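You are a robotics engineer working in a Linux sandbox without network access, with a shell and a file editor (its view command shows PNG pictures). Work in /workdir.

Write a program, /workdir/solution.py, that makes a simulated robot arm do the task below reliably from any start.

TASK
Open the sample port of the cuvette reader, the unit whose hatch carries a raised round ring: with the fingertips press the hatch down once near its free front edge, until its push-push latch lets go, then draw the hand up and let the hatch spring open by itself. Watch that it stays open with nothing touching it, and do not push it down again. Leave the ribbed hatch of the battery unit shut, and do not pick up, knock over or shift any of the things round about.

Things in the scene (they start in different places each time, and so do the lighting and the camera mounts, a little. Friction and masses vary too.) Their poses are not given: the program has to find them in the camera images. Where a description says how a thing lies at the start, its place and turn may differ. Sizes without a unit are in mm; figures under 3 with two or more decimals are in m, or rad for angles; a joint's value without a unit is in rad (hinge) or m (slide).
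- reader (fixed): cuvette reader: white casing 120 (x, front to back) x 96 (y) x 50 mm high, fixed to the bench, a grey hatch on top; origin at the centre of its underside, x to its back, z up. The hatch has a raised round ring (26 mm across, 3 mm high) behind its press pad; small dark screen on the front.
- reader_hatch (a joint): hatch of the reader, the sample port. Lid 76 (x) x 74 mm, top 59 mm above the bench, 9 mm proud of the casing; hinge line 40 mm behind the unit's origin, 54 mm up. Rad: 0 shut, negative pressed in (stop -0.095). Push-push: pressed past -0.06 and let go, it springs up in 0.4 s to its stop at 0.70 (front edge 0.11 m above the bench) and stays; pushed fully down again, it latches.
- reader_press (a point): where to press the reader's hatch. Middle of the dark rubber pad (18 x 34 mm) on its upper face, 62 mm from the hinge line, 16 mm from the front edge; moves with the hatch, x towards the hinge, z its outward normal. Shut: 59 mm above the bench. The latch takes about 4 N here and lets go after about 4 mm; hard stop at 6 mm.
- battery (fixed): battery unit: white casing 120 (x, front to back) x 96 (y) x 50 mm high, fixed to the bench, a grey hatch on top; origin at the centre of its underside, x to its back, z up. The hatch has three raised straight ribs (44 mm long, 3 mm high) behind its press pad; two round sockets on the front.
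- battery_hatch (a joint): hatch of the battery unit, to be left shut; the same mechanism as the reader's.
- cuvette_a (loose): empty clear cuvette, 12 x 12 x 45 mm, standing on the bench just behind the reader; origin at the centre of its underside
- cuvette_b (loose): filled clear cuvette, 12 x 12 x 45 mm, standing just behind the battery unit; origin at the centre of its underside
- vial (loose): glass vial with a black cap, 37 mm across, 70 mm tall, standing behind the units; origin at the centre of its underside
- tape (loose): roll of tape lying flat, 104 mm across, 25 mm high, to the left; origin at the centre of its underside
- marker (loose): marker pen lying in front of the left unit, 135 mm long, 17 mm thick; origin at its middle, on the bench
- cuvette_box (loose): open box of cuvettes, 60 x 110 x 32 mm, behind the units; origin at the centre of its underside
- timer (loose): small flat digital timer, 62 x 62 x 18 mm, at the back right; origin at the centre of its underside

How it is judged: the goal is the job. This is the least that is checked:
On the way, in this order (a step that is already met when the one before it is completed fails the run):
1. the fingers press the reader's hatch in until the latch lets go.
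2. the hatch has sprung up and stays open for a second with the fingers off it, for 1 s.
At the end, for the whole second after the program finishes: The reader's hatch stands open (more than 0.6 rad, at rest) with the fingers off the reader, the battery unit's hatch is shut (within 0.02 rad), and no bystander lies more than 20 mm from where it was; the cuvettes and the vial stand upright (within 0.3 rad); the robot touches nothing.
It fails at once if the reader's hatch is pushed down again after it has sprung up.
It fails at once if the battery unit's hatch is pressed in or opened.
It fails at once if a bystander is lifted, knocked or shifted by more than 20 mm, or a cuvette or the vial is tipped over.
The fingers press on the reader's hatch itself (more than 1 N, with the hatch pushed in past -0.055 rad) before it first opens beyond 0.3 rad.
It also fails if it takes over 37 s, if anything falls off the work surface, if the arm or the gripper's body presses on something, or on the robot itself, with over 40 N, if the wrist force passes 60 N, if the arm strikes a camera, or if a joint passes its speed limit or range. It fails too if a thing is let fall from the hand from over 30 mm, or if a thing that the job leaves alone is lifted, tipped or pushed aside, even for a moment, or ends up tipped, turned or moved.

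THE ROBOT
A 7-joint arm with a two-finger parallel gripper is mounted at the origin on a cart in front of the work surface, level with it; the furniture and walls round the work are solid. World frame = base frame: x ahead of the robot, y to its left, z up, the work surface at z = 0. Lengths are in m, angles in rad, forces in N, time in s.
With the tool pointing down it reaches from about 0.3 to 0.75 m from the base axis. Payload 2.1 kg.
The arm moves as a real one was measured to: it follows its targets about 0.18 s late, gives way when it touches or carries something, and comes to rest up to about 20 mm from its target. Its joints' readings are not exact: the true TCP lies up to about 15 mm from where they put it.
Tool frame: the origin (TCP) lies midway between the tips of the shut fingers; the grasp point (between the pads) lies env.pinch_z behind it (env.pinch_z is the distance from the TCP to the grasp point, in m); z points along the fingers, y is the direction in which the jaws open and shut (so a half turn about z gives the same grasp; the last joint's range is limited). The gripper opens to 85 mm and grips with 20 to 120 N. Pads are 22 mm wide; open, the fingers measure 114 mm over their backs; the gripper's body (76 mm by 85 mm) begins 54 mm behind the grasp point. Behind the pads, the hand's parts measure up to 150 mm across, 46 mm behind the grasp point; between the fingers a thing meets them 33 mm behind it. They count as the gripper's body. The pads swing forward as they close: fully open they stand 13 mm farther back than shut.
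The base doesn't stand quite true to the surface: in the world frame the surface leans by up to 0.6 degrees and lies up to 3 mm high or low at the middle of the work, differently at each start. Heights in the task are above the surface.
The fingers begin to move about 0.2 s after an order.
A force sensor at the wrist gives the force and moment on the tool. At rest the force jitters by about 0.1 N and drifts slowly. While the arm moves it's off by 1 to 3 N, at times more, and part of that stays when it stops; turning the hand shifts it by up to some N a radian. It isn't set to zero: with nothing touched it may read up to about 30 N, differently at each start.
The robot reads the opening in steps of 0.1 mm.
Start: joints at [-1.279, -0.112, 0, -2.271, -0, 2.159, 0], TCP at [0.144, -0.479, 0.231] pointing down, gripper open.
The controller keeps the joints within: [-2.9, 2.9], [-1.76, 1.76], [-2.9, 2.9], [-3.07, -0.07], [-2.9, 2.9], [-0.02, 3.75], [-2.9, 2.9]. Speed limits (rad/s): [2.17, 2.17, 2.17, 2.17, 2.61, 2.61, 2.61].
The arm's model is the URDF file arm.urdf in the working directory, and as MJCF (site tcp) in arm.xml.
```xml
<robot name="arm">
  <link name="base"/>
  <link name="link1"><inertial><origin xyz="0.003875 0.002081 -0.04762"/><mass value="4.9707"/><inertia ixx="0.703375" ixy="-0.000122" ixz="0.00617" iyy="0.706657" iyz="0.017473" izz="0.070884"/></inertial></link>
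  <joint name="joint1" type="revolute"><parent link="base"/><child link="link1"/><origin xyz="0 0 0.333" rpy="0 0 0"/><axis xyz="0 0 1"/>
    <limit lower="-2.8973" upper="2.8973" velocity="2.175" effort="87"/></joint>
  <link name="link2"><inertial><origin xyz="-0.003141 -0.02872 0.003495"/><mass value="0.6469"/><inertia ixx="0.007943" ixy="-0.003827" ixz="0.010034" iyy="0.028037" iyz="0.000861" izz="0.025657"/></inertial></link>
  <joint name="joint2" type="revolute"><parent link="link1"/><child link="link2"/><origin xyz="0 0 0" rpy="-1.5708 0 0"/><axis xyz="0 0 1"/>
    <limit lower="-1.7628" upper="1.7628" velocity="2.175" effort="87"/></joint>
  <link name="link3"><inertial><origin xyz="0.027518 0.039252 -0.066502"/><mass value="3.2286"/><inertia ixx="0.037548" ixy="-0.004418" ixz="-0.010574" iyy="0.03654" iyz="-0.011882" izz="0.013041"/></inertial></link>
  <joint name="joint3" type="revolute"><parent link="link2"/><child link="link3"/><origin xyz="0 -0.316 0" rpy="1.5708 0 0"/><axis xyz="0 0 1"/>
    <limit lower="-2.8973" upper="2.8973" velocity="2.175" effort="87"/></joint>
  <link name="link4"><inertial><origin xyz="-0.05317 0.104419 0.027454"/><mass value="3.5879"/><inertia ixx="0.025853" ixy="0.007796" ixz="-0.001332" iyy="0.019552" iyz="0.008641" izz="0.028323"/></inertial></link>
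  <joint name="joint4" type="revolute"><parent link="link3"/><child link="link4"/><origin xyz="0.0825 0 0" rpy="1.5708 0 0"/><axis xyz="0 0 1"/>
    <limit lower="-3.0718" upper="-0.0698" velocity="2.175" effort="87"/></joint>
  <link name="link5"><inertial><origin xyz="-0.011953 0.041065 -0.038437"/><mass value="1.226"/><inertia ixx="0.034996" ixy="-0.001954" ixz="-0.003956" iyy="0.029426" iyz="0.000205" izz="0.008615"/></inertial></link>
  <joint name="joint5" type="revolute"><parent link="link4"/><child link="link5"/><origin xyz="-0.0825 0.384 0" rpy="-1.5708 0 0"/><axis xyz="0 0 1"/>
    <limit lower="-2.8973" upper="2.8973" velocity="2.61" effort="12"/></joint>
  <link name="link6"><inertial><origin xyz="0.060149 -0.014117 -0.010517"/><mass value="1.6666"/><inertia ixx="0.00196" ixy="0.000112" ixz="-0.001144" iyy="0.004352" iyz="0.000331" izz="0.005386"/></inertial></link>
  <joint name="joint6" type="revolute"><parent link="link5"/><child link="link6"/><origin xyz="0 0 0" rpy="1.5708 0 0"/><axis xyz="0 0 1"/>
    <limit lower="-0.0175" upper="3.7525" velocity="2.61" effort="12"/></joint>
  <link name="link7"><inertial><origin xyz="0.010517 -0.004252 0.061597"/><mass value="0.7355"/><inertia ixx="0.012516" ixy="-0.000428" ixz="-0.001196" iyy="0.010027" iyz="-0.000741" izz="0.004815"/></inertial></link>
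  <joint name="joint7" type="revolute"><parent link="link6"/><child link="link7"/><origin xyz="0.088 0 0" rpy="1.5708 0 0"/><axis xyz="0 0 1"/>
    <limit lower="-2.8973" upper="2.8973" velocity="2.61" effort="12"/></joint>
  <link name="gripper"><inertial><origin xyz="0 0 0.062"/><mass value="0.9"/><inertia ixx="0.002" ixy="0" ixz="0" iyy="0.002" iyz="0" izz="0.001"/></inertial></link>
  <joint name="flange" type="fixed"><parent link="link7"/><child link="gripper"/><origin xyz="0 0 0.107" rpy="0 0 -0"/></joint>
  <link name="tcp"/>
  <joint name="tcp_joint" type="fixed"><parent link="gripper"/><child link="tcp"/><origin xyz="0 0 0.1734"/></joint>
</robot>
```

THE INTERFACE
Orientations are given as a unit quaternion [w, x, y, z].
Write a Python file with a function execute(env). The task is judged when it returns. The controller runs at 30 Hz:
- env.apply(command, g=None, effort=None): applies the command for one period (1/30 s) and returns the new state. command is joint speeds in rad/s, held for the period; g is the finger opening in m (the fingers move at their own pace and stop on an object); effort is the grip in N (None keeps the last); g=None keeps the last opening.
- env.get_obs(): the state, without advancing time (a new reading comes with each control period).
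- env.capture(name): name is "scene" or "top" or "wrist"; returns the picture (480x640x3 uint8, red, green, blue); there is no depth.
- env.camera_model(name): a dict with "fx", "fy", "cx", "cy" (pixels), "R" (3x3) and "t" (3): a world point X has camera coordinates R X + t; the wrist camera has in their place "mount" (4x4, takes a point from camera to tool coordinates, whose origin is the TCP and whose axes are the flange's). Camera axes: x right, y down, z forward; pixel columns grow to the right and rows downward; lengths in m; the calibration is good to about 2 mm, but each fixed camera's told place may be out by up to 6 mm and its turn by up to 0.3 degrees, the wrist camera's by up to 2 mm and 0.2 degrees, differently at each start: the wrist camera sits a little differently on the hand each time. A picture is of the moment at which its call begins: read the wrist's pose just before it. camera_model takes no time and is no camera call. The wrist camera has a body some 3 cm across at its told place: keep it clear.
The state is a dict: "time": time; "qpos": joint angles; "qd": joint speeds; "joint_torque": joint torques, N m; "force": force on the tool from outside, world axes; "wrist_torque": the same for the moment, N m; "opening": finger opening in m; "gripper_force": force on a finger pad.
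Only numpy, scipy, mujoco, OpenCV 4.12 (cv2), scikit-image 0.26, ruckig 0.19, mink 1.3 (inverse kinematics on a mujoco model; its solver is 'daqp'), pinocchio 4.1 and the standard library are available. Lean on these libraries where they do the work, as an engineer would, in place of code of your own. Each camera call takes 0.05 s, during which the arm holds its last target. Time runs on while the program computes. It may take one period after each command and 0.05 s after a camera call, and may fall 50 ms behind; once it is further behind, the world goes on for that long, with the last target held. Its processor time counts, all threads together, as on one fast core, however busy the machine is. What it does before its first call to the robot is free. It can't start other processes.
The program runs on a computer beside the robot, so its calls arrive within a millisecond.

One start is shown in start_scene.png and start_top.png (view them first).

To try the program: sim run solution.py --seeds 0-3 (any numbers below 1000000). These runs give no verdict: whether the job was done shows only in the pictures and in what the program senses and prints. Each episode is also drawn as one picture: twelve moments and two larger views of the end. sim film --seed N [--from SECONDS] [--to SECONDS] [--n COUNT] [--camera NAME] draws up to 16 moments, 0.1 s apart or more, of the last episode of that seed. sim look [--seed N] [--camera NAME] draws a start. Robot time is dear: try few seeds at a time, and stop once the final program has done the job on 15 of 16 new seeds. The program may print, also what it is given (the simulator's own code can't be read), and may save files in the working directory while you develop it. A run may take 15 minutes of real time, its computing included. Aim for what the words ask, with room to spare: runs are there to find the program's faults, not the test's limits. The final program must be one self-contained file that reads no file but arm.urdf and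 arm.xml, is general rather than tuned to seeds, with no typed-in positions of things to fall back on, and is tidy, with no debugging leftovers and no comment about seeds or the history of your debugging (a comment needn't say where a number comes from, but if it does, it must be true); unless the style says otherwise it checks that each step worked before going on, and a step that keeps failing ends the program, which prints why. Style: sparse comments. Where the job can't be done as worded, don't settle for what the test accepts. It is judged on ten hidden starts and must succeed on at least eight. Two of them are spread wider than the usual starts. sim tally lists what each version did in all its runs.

View /workdir/start_scene.png

View /workdir/start_top.png

```bash
cd /workdir; ls -la; cat arm.xml; sim --help; nproc
```

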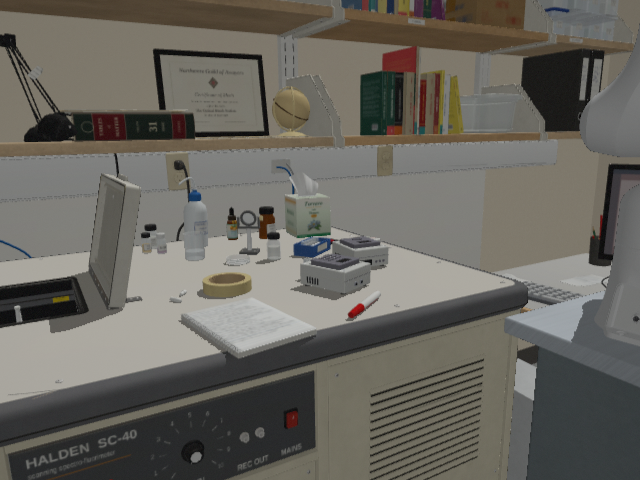

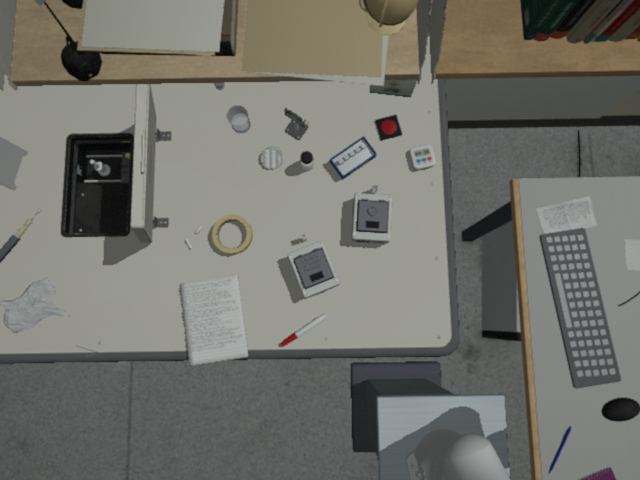

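```text
total 760
drwxr-xr-x  3 agent agent   4096 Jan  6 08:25 .
drwxr-xr-x 23 root  root    4096 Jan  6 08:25 ..
-rw-r--r--  1 agent agent   3563 Jan  1  1970 arm.urdf
-rw-r--r--  1 agent agent   2535 Jan  1  1970 arm.xml
drwxr-xr-x  2 agent agent   4096 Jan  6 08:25 pics
-rw-r--r--  1 agent agent 394009 Jan  1  1970 start_scene.png
-rw-r--r--  1 agent agent 358822 Jan  1  1970 start_top.png
<mujoco model="arm">
  <compiler angle="radian" eulerseq="XYZ"/>
  <worldbody>
    <body name="link1" pos="0 0 0.333" euler="0 0 0">
      <joint name="joint1" axis="0 0 1" range="-2.8973 2.8973" armature="0.0347"/>
      <inertial pos="0.003875 0.002081 -0.04762" mass="4.9707" fullinertia="0.703375 0.706657 0.070884 -0.000122 0.00617 0.017473"/>
      <body name="link2" pos="0 0 0" euler="-1.5708 0 0">
        <joint name="joint2" axis="0 0 1" range="-1.7628 1.7628" armature="0.0878"/>
        <inertial pos="-0.003141 -0.02872 0.003495" mass="0.6469" fullinertia="0.007943 0.028037 0.025657 -0.003827 0.010034 0.000861"/>
        <body name="link3" pos="0 -0.316 0" euler="1.5708 0 0">
          <joint name="joint3" axis="0 0 1" range="-2.8973 2.8973" armature="0.0958"/>
          <inertial pos="0.027518 0.039252 -0.066502" mass="3.2286" fullinertia="0.037548 0.03654 0.013041 -0.004418 -0.010574 -0.011882"/>
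          <body name="link4" pos="0.0825 0 0" euler="1.5708 0 0">
            <joint name="joint4" axis="0 0 1" range="-3.0718 -0.0698" armature="0.032"/>
            <inertial pos="-0.05317 0.104419 0.027454" mass="3.5879" fullinertia="0.025853 0.019552 0.028323 0.007796 -0.001332 0.008641"/>
            <body name="link5" pos="-0.0825 0.384 0" euler="-1.5708 0 0">
              <joint name="joint5" axis="0 0 1" range="-2.8973 2.8973" armature="0.0621"/>
              <inertial pos="-0.011953 0.041065 -0.038437" mass="1.226" fullinertia="0.034996 0.029426 0.008615 -0.001954 -0.003956 0.000205"/>
              <body name="link6" pos="0 0 0" euler="1.5708 0 0">
                <joint name="joint6" axis="0 0 1" range="-0.0175 3.7525" armature="0.0664"/>
                <inertial pos="0.060149 -0.014117 -0.010517" mass="1.6666" fullinertia="0.00196 0.004352 0.005386 0.000112 -0.001144 0.000331"/>
                <body name="link7" pos="0.088 0 0" euler="1.5708 0 0">
                  <joint name="joint7" axis="0 0 1" range="-2.8973 2.8973" armature="0.021"/>
                  <inertial pos="0.010517 -0.004252 0.061597" mass="0.7355" fullinertia="0.012516 0.010027 0.004815 -0.000428 -0.001196 -0.000741"/>
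                  <body name="gripper" pos="0 0 0.107" euler="0 0 -0">
                    <inertial pos="0 0 0.062" mass="0.9" diaginertia="0.002 0.002 0.001"/>
                    <site name="tcp" pos="0 0 0.1734"/>
                  </body>
                </body>
              </body>
            </body>
          </body>
        </body>
      </body>
    </body>
  </worldbody>
</mujoco>usage: sim [-h] {run,look,film,tally} ...

positional arguments:
  {run,look,film,tally}

options:
  -h, --help            show this help message and exit
4
```

```bash
cd /workdir; sim run --help; sim look --help; sim film --help; mkdir -p dev; cat > dev/p0.py <<'E'
import numpy as np, cv2, pickle, time
def execute(env):
    d={n:(env.capture(n),env.camera_model(n)) for n in ('top','scene','wrist')}
    for n in d: print(n,d[n][1])
    print(env.get_obs(), env.pinch_z, [a for a in dir(env) if a[0]!='_'])
    pickle.dump(d,open('/workdir/dev/s_%d.pkl'%int(time.time()*1000),'wb'))
E
sim run dev/p0.py --seeds 0; ls dev pics
```

```text
usage: sim run [-h] [--seeds SEEDS] [--film] program

positional arguments:
  program

options:
  -h, --help     show this help message and exit
  --seeds SEEDS
  --film
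usage: sim look [-h] [--seed SEED] [--camera CAMERA]

options:
  -h, --help       show this help message and exit
  --seed SEED
  --camera CAMERA
usage: sim film [-h] [--seed SEED] [--from START] [--to STOP] [--n N]
                [--camera CAMERA]

options:
  -h, --help       show this help message and exit
  --seed SEED
  --from START
  --to STOP
  --n N
  --camera CAMERA
seed 0: ran (1.45 s)
  peaks (forces smoothed over 0.04 s; joint_speed as a share of its limit): {'wrist_N': 0.06, 'joint_speed': 0.0}
  printed:
    top {'fx': 535.1719453567174, 'fy': 535.1719453567174, 'cx': 317.04067154049784, 'cy': 232.82898685284752, 'R': array([[ 0.00261383, -0.99999096, -0.00335479],
           [-0.98712497, -0.00204364, -0.15993784],
           [ 0.15992954,  0.00372965, -0.98712139]]), 't': array([0.32491701, 0.57400252, 1.29016804])}
    scene {'fx': 504.6989835608561, 'fy': 504.6989835608561, 'cx': 314.5639620837939, 'cy': 249.77379283068058, 'R': array([[-0.51691881, -0.85541024, -0.03268441],
           [-0.16470986,  0.13685574, -0.9768015 ],
           [ 0.84003905, -0.49954362, -0.21163781]]), 't': array([0.5294488 , 0.1100443 , 0.84882974])}
    wrist {'fx': 518.629813694648, 'fy': 518.629813694648, 'cx': 320.51819574505237, 'cy': 248.39943427642214, 'mount': array([[-3.19580447e-04,  9.56815782e-01,  2.90694782e-01,
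            -7.41447533e-02],
           [-9.99999424e-01, -6.03543274e-04,  8.87182994e-04,
             1.28376628e-02],
           [ 1.02431757e-03, -2.90694331e-01,  9.56815425e-01,
            -1.43804760e-01],
           [ 0.00000000e+00,  0.00000000e+00,  0.00000000e+00,
             1.00000000e+00]])}
    {'time': 0.15, 'qpos': array([-1.27900138e+00, -1.11186961e-01, -8.84312045e-07, -2.27342597e+00,
            9.78695779e-07,  2.15927408e+00, -1.45389071e-06]), 'qd': array([ 9.32143697e-04,  8.81761065e-04, -1.05702437e-03,  4.81795799e-04,
            2.57631911e-03,  6.62792015e-04,  7.42057606e-05]), 'joint_torque': array([-4.53709062e-02, -2.63328761e+01, -1.74345067e-01,  2.28338460e+01,
            5.64198285e-01,  2.55537352e+00,  1.49142976e-02]), 'force': array([ 2.33800841,  4.53273627, -7.4948452 ]), 'wrist_torque': array([ 0.14366951, -0.01641489,  0.03784959]), 'gripper_force': 0.0, 'opening': 0.085386} 0.0187 ['IKError', 'apply', 'camera_model', 'capture', 'get_obs', 'pinch_z']
1 run
dev:
p0.py
s_1799223951306.pkl

pics:
```

```bash
cd /workdir; for s in 1 2 3 4 5 6 7 8; do sim look --seed $s --camera top; done; sim look --seed 1 --camera wrist; ls -R . 
```

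```text
picture: /workdir/pics/look_1.png
picture: /workdir/pics/look_2.png
picture: /workdir/pics/look_3.png
picture: /workdir/pics/look_4.png
picture: /workdir/pics/look_5.png
picture: /workdir/pics/look_6.png
picture: /workdir/pics/look_7.png
picture: /workdir/pics/look_8.png
picture: /workdir/pics/look_9.png
.:
arm.urdf
arm.xml
dev
pics
start_scene.png
start_top.png

./dev:
p0.py
s_1799223951306.pkl

./pics:
look_1.png
look_2.png
look_3.png
look_4.png
look_5.png
look_6.png
look_7.png
look_8.png
look_9.png
```

```bash
cd /workdir; python3 -c "
import cv2,numpy as np
I=[cv2.imread(f'pics/look_{i}.png') for i in range(1,9)];print(I[0].shape)
C=[cv2.resize(i[100:370,210:480],None,fx=1.8,fy=1.8,interpolation=cv2.INTER_CUBIC) for i in I]
cv2.imwrite('dev/m.png',np.vstack([np.hstack(C[:4]),np.hstack(C[4:])]))"
```

View /workdir/dev/m.png

View /workdir/pics/look_9.png

```text
(480, 640, 3)
```

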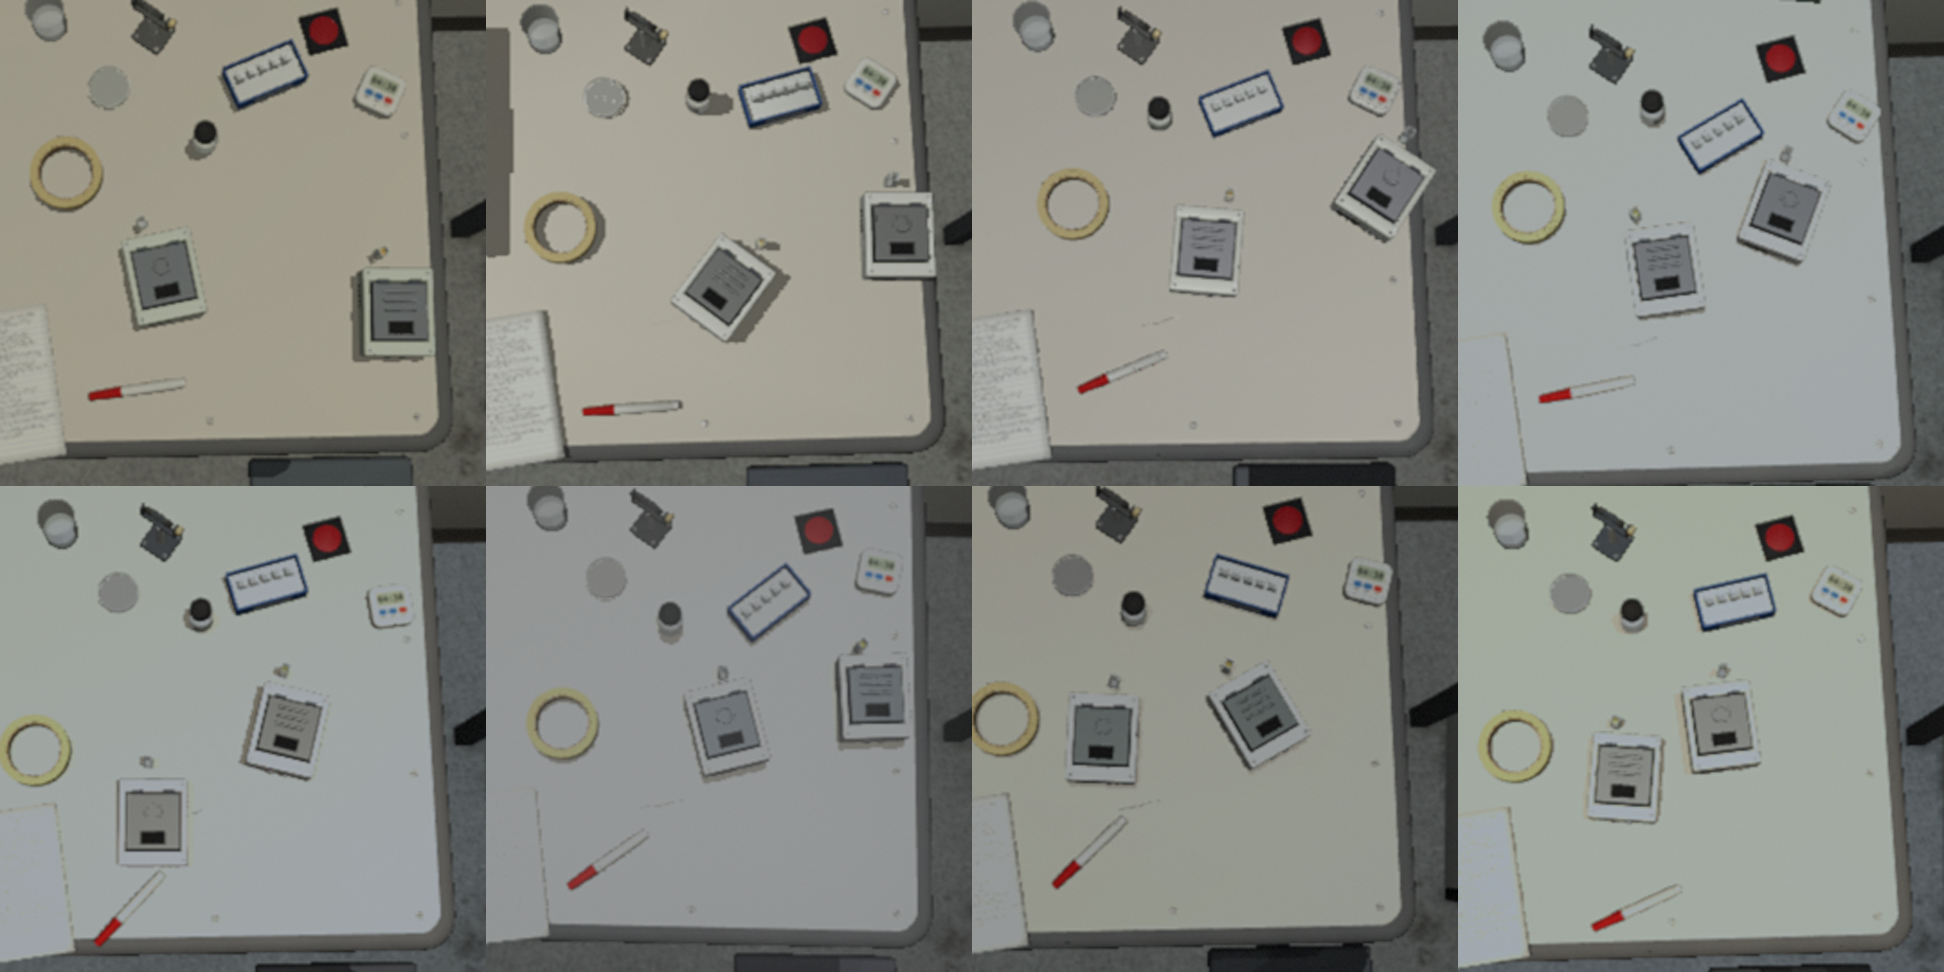

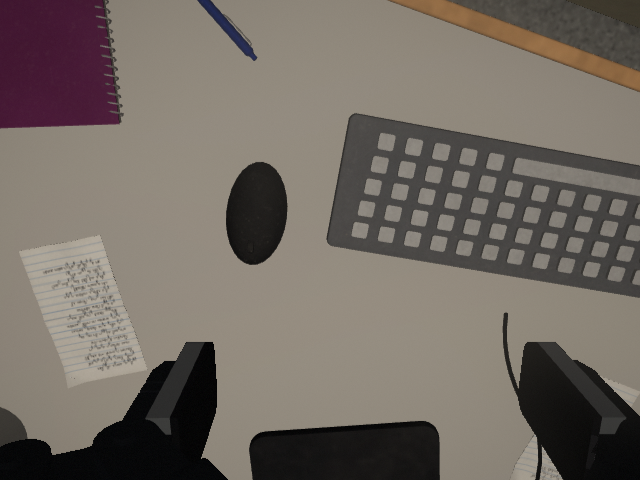

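```bash
cd /workdir; cat > dev/top.py <<'E'
import numpy as np, cv2, pickle, glob, time
PAD_Z=0.059
def rectify(img,cam,origin,yaw,shape,res,z):
    c,s=np.cos(yaw),np.sin(yaw)
    P=np.array([[c*res,-s*res,origin[0]],[s*res,c*res,origin[1]],[0,0,z]])
    M=cam['R']@P; M[:,2]+=cam['t']
    K=np.array([[cam['fx'],0,cam['cx']],[0,cam['fy'],cam['cy']],[0,0,1]])
    return cv2.warpPerspective(img,K@M,shape,flags=cv2.INTER_LINEAR|cv2.WARP_INVERSE_MAP)
def template(yaw,res):
    n=int(0.085/res); g=np.arange(-n,n+1)*res
    X,Y=np.meshgrid(g,g); c,s=np.cos(yaw),np.sin(yaw)
    x,y=c*X+s*Y,-s*X+c*Y
    box=lambda cx,hx,hy: np.clip(0.5+np.minimum(hx-abs(x-cx),hy-abs(y))/(1.5*res),0,1)
    T=1-0.4*box(0.022,0.039,0.038)-0.45*box(0,0.009,0.017)
    return T.astype('f4'),(box(0.022,0.054,0.045)>0.5).astype('f4')
if __name__=='__main__':
    d=pickle.load(open(glob.glob('dev/s_*')[0],'rb')); cam=d['top'][1]
    ims=[d['top'][0]]+[cv2.imread(f'pics/look_{i}.png')[...,::-1] for i in range(1,9)]
    for im in ims:
        t=time.process_time()
        res=0.0025;o=(0.2,-0.45)
        G=rectify(cv2.cvtColor(im.copy(),cv2.COLOR_RGB2GRAY).astype('f4'),cam,o,0,(280,380),res,PAD_Z)
        yaws=np.radians(np.arange(-180,180,7.5))
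        S=np.array([np.nan_to_num(cv2.matchTemplate(G,T,cv2.TM_CCOEFF_NORMED,mask=M),posinf=0,neginf=0) for T,M in (template(a,res) for a in yaws)])
        B=S.max(0);n=int(0.085/res)
        out=[]
        for k in range(4):
            i,j=np.unravel_index(B.argmax(),B.shape)
            out.append((round(float(B[i,j]),2),round(o[0]+(j+n)*res,3),round(o[1]+(i+n)*res,3),round(np.degrees(yaws[S[:,i,j].argmax()]))))
            cv2.circle(B,(int(j),int(i)),int(0.08/res),0,-1)
        print(np.array(out).tolist(),round(time.process_time()-t,2))
E
python3 dev/top.py
```

```text
[[0.88, 0.602, 0.245, 15.0], [0.88, 0.502, 0.05, -30.0], [0.65, 0.778, 0.408, 135.0], [0.64, 0.762, 0.285, 120.0]] 0.54
[[0.86, 0.5, 0.36, 15.0], [0.86, 0.452, 0.047, 0.0], [0.64, 0.725, 0.31, 112.0], [0.61, 0.345, -0.102, 0.0]] 0.59
[[0.9, 0.49, 0.278, -38.0], [0.88, 0.56, 0.023, 0.0], [0.67, 0.768, 0.408, 68.0], [0.65, 0.785, 0.3, -158.0]] 0.57
[[0.84, 0.538, 0.272, -7.0], [0.81, 0.63, 0.032, -30.0], [0.64, 0.515, -0.1, -90.0], [0.63, 0.782, 0.41, 120.0]] 0.55
[[0.86, 0.51, 0.305, 7.0], [0.86, 0.595, 0.15, -22.0], [0.68, 0.812, 0.145, 15.0], [0.67, 0.498, -0.088, -90.0]] 0.54
[[0.87, 0.548, 0.2, -15.0], [0.84, 0.418, 0.38, 0.0], [0.65, 0.32, -0.105, -7.0], [0.63, 0.735, 0.315, 105.0]] 0.54
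[[0.84, 0.552, 0.255, 15.0], [0.82, 0.592, 0.055, 0.0], [0.64, 0.778, 0.413, 82.0], [0.64, 0.73, 0.337, 120.0]] 0.51
[[0.87, 0.57, 0.185, 30.0], [0.84, 0.535, 0.413, 0.0], [0.63, 0.342, -0.08, -7.0], [0.63, 0.745, 0.372, -105.0]] 0.53
[[0.8, 0.552, 0.227, 7.0], [0.76, 0.48, 0.365, -7.0], [0.65, 0.5, -0.08, -90.0], [0.63, 0.378, -0.078, -90.0]] 0.51
```

```bash
cd /workdir; cat > dev/p1.py <<'E'
import numpy as np, cv2, pickle, time, mujoco, mink
from ruckig import Ruckig, InputParameter, Trajectory
exec(open('/workdir/dev/top.py').read().split("if __name__")[0])
m=mujoco.MjModel.from_xml_path('arm.xml'); conf=mink.Configuration(m)
def fk(q):
    conf.update(np.array(q)); return conf.get_transform_frame_to_world('tcp','site').as_matrix()
def ik(p,yaw,q0):
    c,s=np.cos(yaw),np.sin(yaw); T=np.eye(4); T[:3,:3]=[[c,s,0],[s,-c,0],[0,0,-1]]; T[:3,3]=p
    task=mink.FrameTask('tcp','site',1,1); task.set_target(mink.SE3.from_matrix(T)); conf.update(np.array(q0))
    for i in range(50):
        conf.integrate_inplace(mink.solve_ik(conf,[task],1,'daqp',damping=1e-4),1)
        if np.linalg.norm(task.compute_error(conf))<1e-5: break
    return conf.q
def execute(env):
    log=[];shots=[]
    im=env.capture('top');cam=env.camera_model('top')
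    res=0.0025;o=(0.2,-0.45)
    G=rectify(cv2.cvtColor(im.copy(),cv2.COLOR_RGB2GRAY).astype('f4'),cam,o,0,(280,380),res,PAD_Z)
    yaws=np.radians(np.arange(-90,90,7.5))
    S=np.array([np.nan_to_num(cv2.matchTemplate(G,T,cv2.TM_CCOEFF_NORMED,mask=M),posinf=0,neginf=0) for T,M in (template(a,res) for a in yaws)])
    B=S.max(0);n=int(0.085/res);U=[]
    for k in range(2):
        i,j=np.unravel_index(B.argmax(),B.shape)
        U.append((o[0]+(j+n)*res,o[1]+(i+n)*res,yaws[S[:,i,j].argmax()]))
        cv2.circle(B,(int(j),int(i)),int(0.08/res),0,-1)
    U.sort(key=lambda u:u[1]);print(U)
    qc=env.get_obs()['qpos'].copy()
    def step(q):
        nonlocal qc
        ob=env.apply((q-qc)*30,g=0); qc=q.copy(); log.append((qc,ob))
    def go(q):
        i=InputParameter(7);i.current_position=qc;i.target_position=q;i.max_velocity=[1.0]*7;i.max_acceleration=[2.5]*7;i.max_jerk=[12]*7
        tr=Trajectory(7);Ruckig(7).calculate(i,tr)
        for t in np.arange(1,tr.duration*30+1)/30: step(np.array(tr.at_time(min(t,tr.duration))[0]))
        for _ in range(18): step(qc)
    def shot(u):
        q=env.get_obs()['qpos'];shots.append((env.capture('wrist'),fk(q),env.camera_model('wrist'),u))
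        print(np.round((fk(q)-fk(qc))[:3,3]*1000,1),np.round(q-qc,4),env.get_obs()['force'].round(1))
    for u in U:
        x,y,a=u
        go(ik([x+0.05*np.cos(a),y+0.05*np.sin(a),0.17],a,[np.arctan2(y,x),0.1,0,-2.2,0,2.3,0]));shot(u)
        go(ik([x,y,0.11],a,qc));shot(u)
        go(ik([x,y,0.17],a,qc))
    pickle.dump(dict(log=log,shots=shots,top=(im,cam)),open('/workdir/dev/w_%d.pkl'%int(time.time()*1000),'wb'))
E
sim run dev/p1.py --seeds 4-6; python3 -c "
import cv2,numpy as np,pickle,glob
R=[np.hstack([s[0] for s in pickle.load(open(f,'rb'))['shots']]) for f in sorted(glob.glob('dev/w_*'))]
cv2.imwrite('dev/m.png',np.vstack(R)[...,::-1])"
```

View /workdir/dev/m.png

```text
seed 4: ran (11.61 s, 0.26 s of it while the program computed)
  peaks (forces smoothed over 0.04 s; joint_speed as a share of its limit): {'wrist_N': 2.84, 'joint_speed': 0.48}
  printed:
    [(np.float64(0.5925), np.float64(0.1275), np.float64(-0.39269908169872414)), (np.float64(0.5125), np.float64(0.285), np.float64(0.1308996938995747))]
    [-5.1 -2.  -3.6] [ 0.0009 -0.0081  0.0025 -0.021  -0.0173  0.0081 -0.0009] [-2.1 -2.1 -1.5]
    [ 3.9 -1.9 -7. ] [ 0.0015  0.0272 -0.003   0.0246 -0.011  -0.0089 -0.0148] [-2.1 -2.3 -1.3]
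    [-2.4  1.1 -4.1] [ 0.0053 -0.0092  0.0007 -0.0289 -0.0092  0.0337  0.0288] [ 0.1 -1.7 -1.4]
    [ 4.7  0.3 -7. ] [ 0.0009  0.029  -0.0027  0.0263 -0.0059 -0.0086 -0.0022] [ 0.  -2.1 -1.6]
seed 5: ran (11.78 s, 0.27 s of it while the program computed)
  peaks (forces smoothed over 0.04 s; joint_speed as a share of its limit): {'wrist_N': 2.73, 'joint_speed': 0.48}
  printed:
    [(np.float64(0.5325), np.float64(0.18250000000000005), np.float64(-0.2617993877991494)), (np.float64(0.40750000000000003), np.float64(0.3675), np.float64(0.0))]
    [-5.5 -2.7 -3.1] [-0.0023 -0.0082  0.0047 -0.0191 -0.0146  0.0043 -0.0019] [-1.  -7.8 -1. ]
    [ 3.  -1.9 -6.6] [ 0.0007  0.0246 -0.0029  0.0196 -0.0102 -0.0077 -0.0154] [-1.1 -7.4 -1. ]
    [-0.5 -2.1 -4. ] [-0.0031 -0.0086  0.005  -0.0272 -0.0154  0.0332  0.0018] [-1.3 -8.6 -1.2]
    [ 3.1 -1.1 -5.4] [ 0.0005  0.0207 -0.0029  0.0167 -0.0111 -0.0084 -0.0149] [-1.2 -8.4 -0.8]
seed 6: ran (11.6 s, 0.25 s of it while the program computed)
  peaks (forces smoothed over 0.04 s; joint_speed as a share of its limit): {'wrist_N': 2.77, 'joint_speed': 0.48}
  printed:
    [(np.float64(0.5775), np.float64(0.027500000000000024), np.float64(0.1308996938995747)), (np.float64(0.53), np.float64(0.23249999999999998), np.float64(0.2617993877991494))]
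    [-6.   3.8 -3.4] [ 0.0056 -0.0083  0.0003 -0.0203  0.0024  0.0061  0.0246] [-8.3  4.3  0.5]
    [ 4.9  5.4 -6.5] [ 0.008   0.0298  0.0005  0.0284  0.0016 -0.0085  0.0262] [-8.4  4.2  0.7]
    [-1.8  0.3 -4.3] [ 0.0024 -0.0084  0.0005 -0.0281 -0.0043  0.0336 -0.0059] [-9.   3.4  0.8]
    [ 5.7 -0.4 -6.7] [-0.0004  0.0303 -0.0032  0.0284 -0.0029 -0.0085 -0.0187] [-8.7  3.5  0.8]
seed 4 drawn, picture: /workdir/pics/film_4_4.png
seed 5 drawn, picture: /workdir/pics/film_4_5.png
seed 6 drawn, picture: /workdir/pics/film_4_6.png
3 run
```

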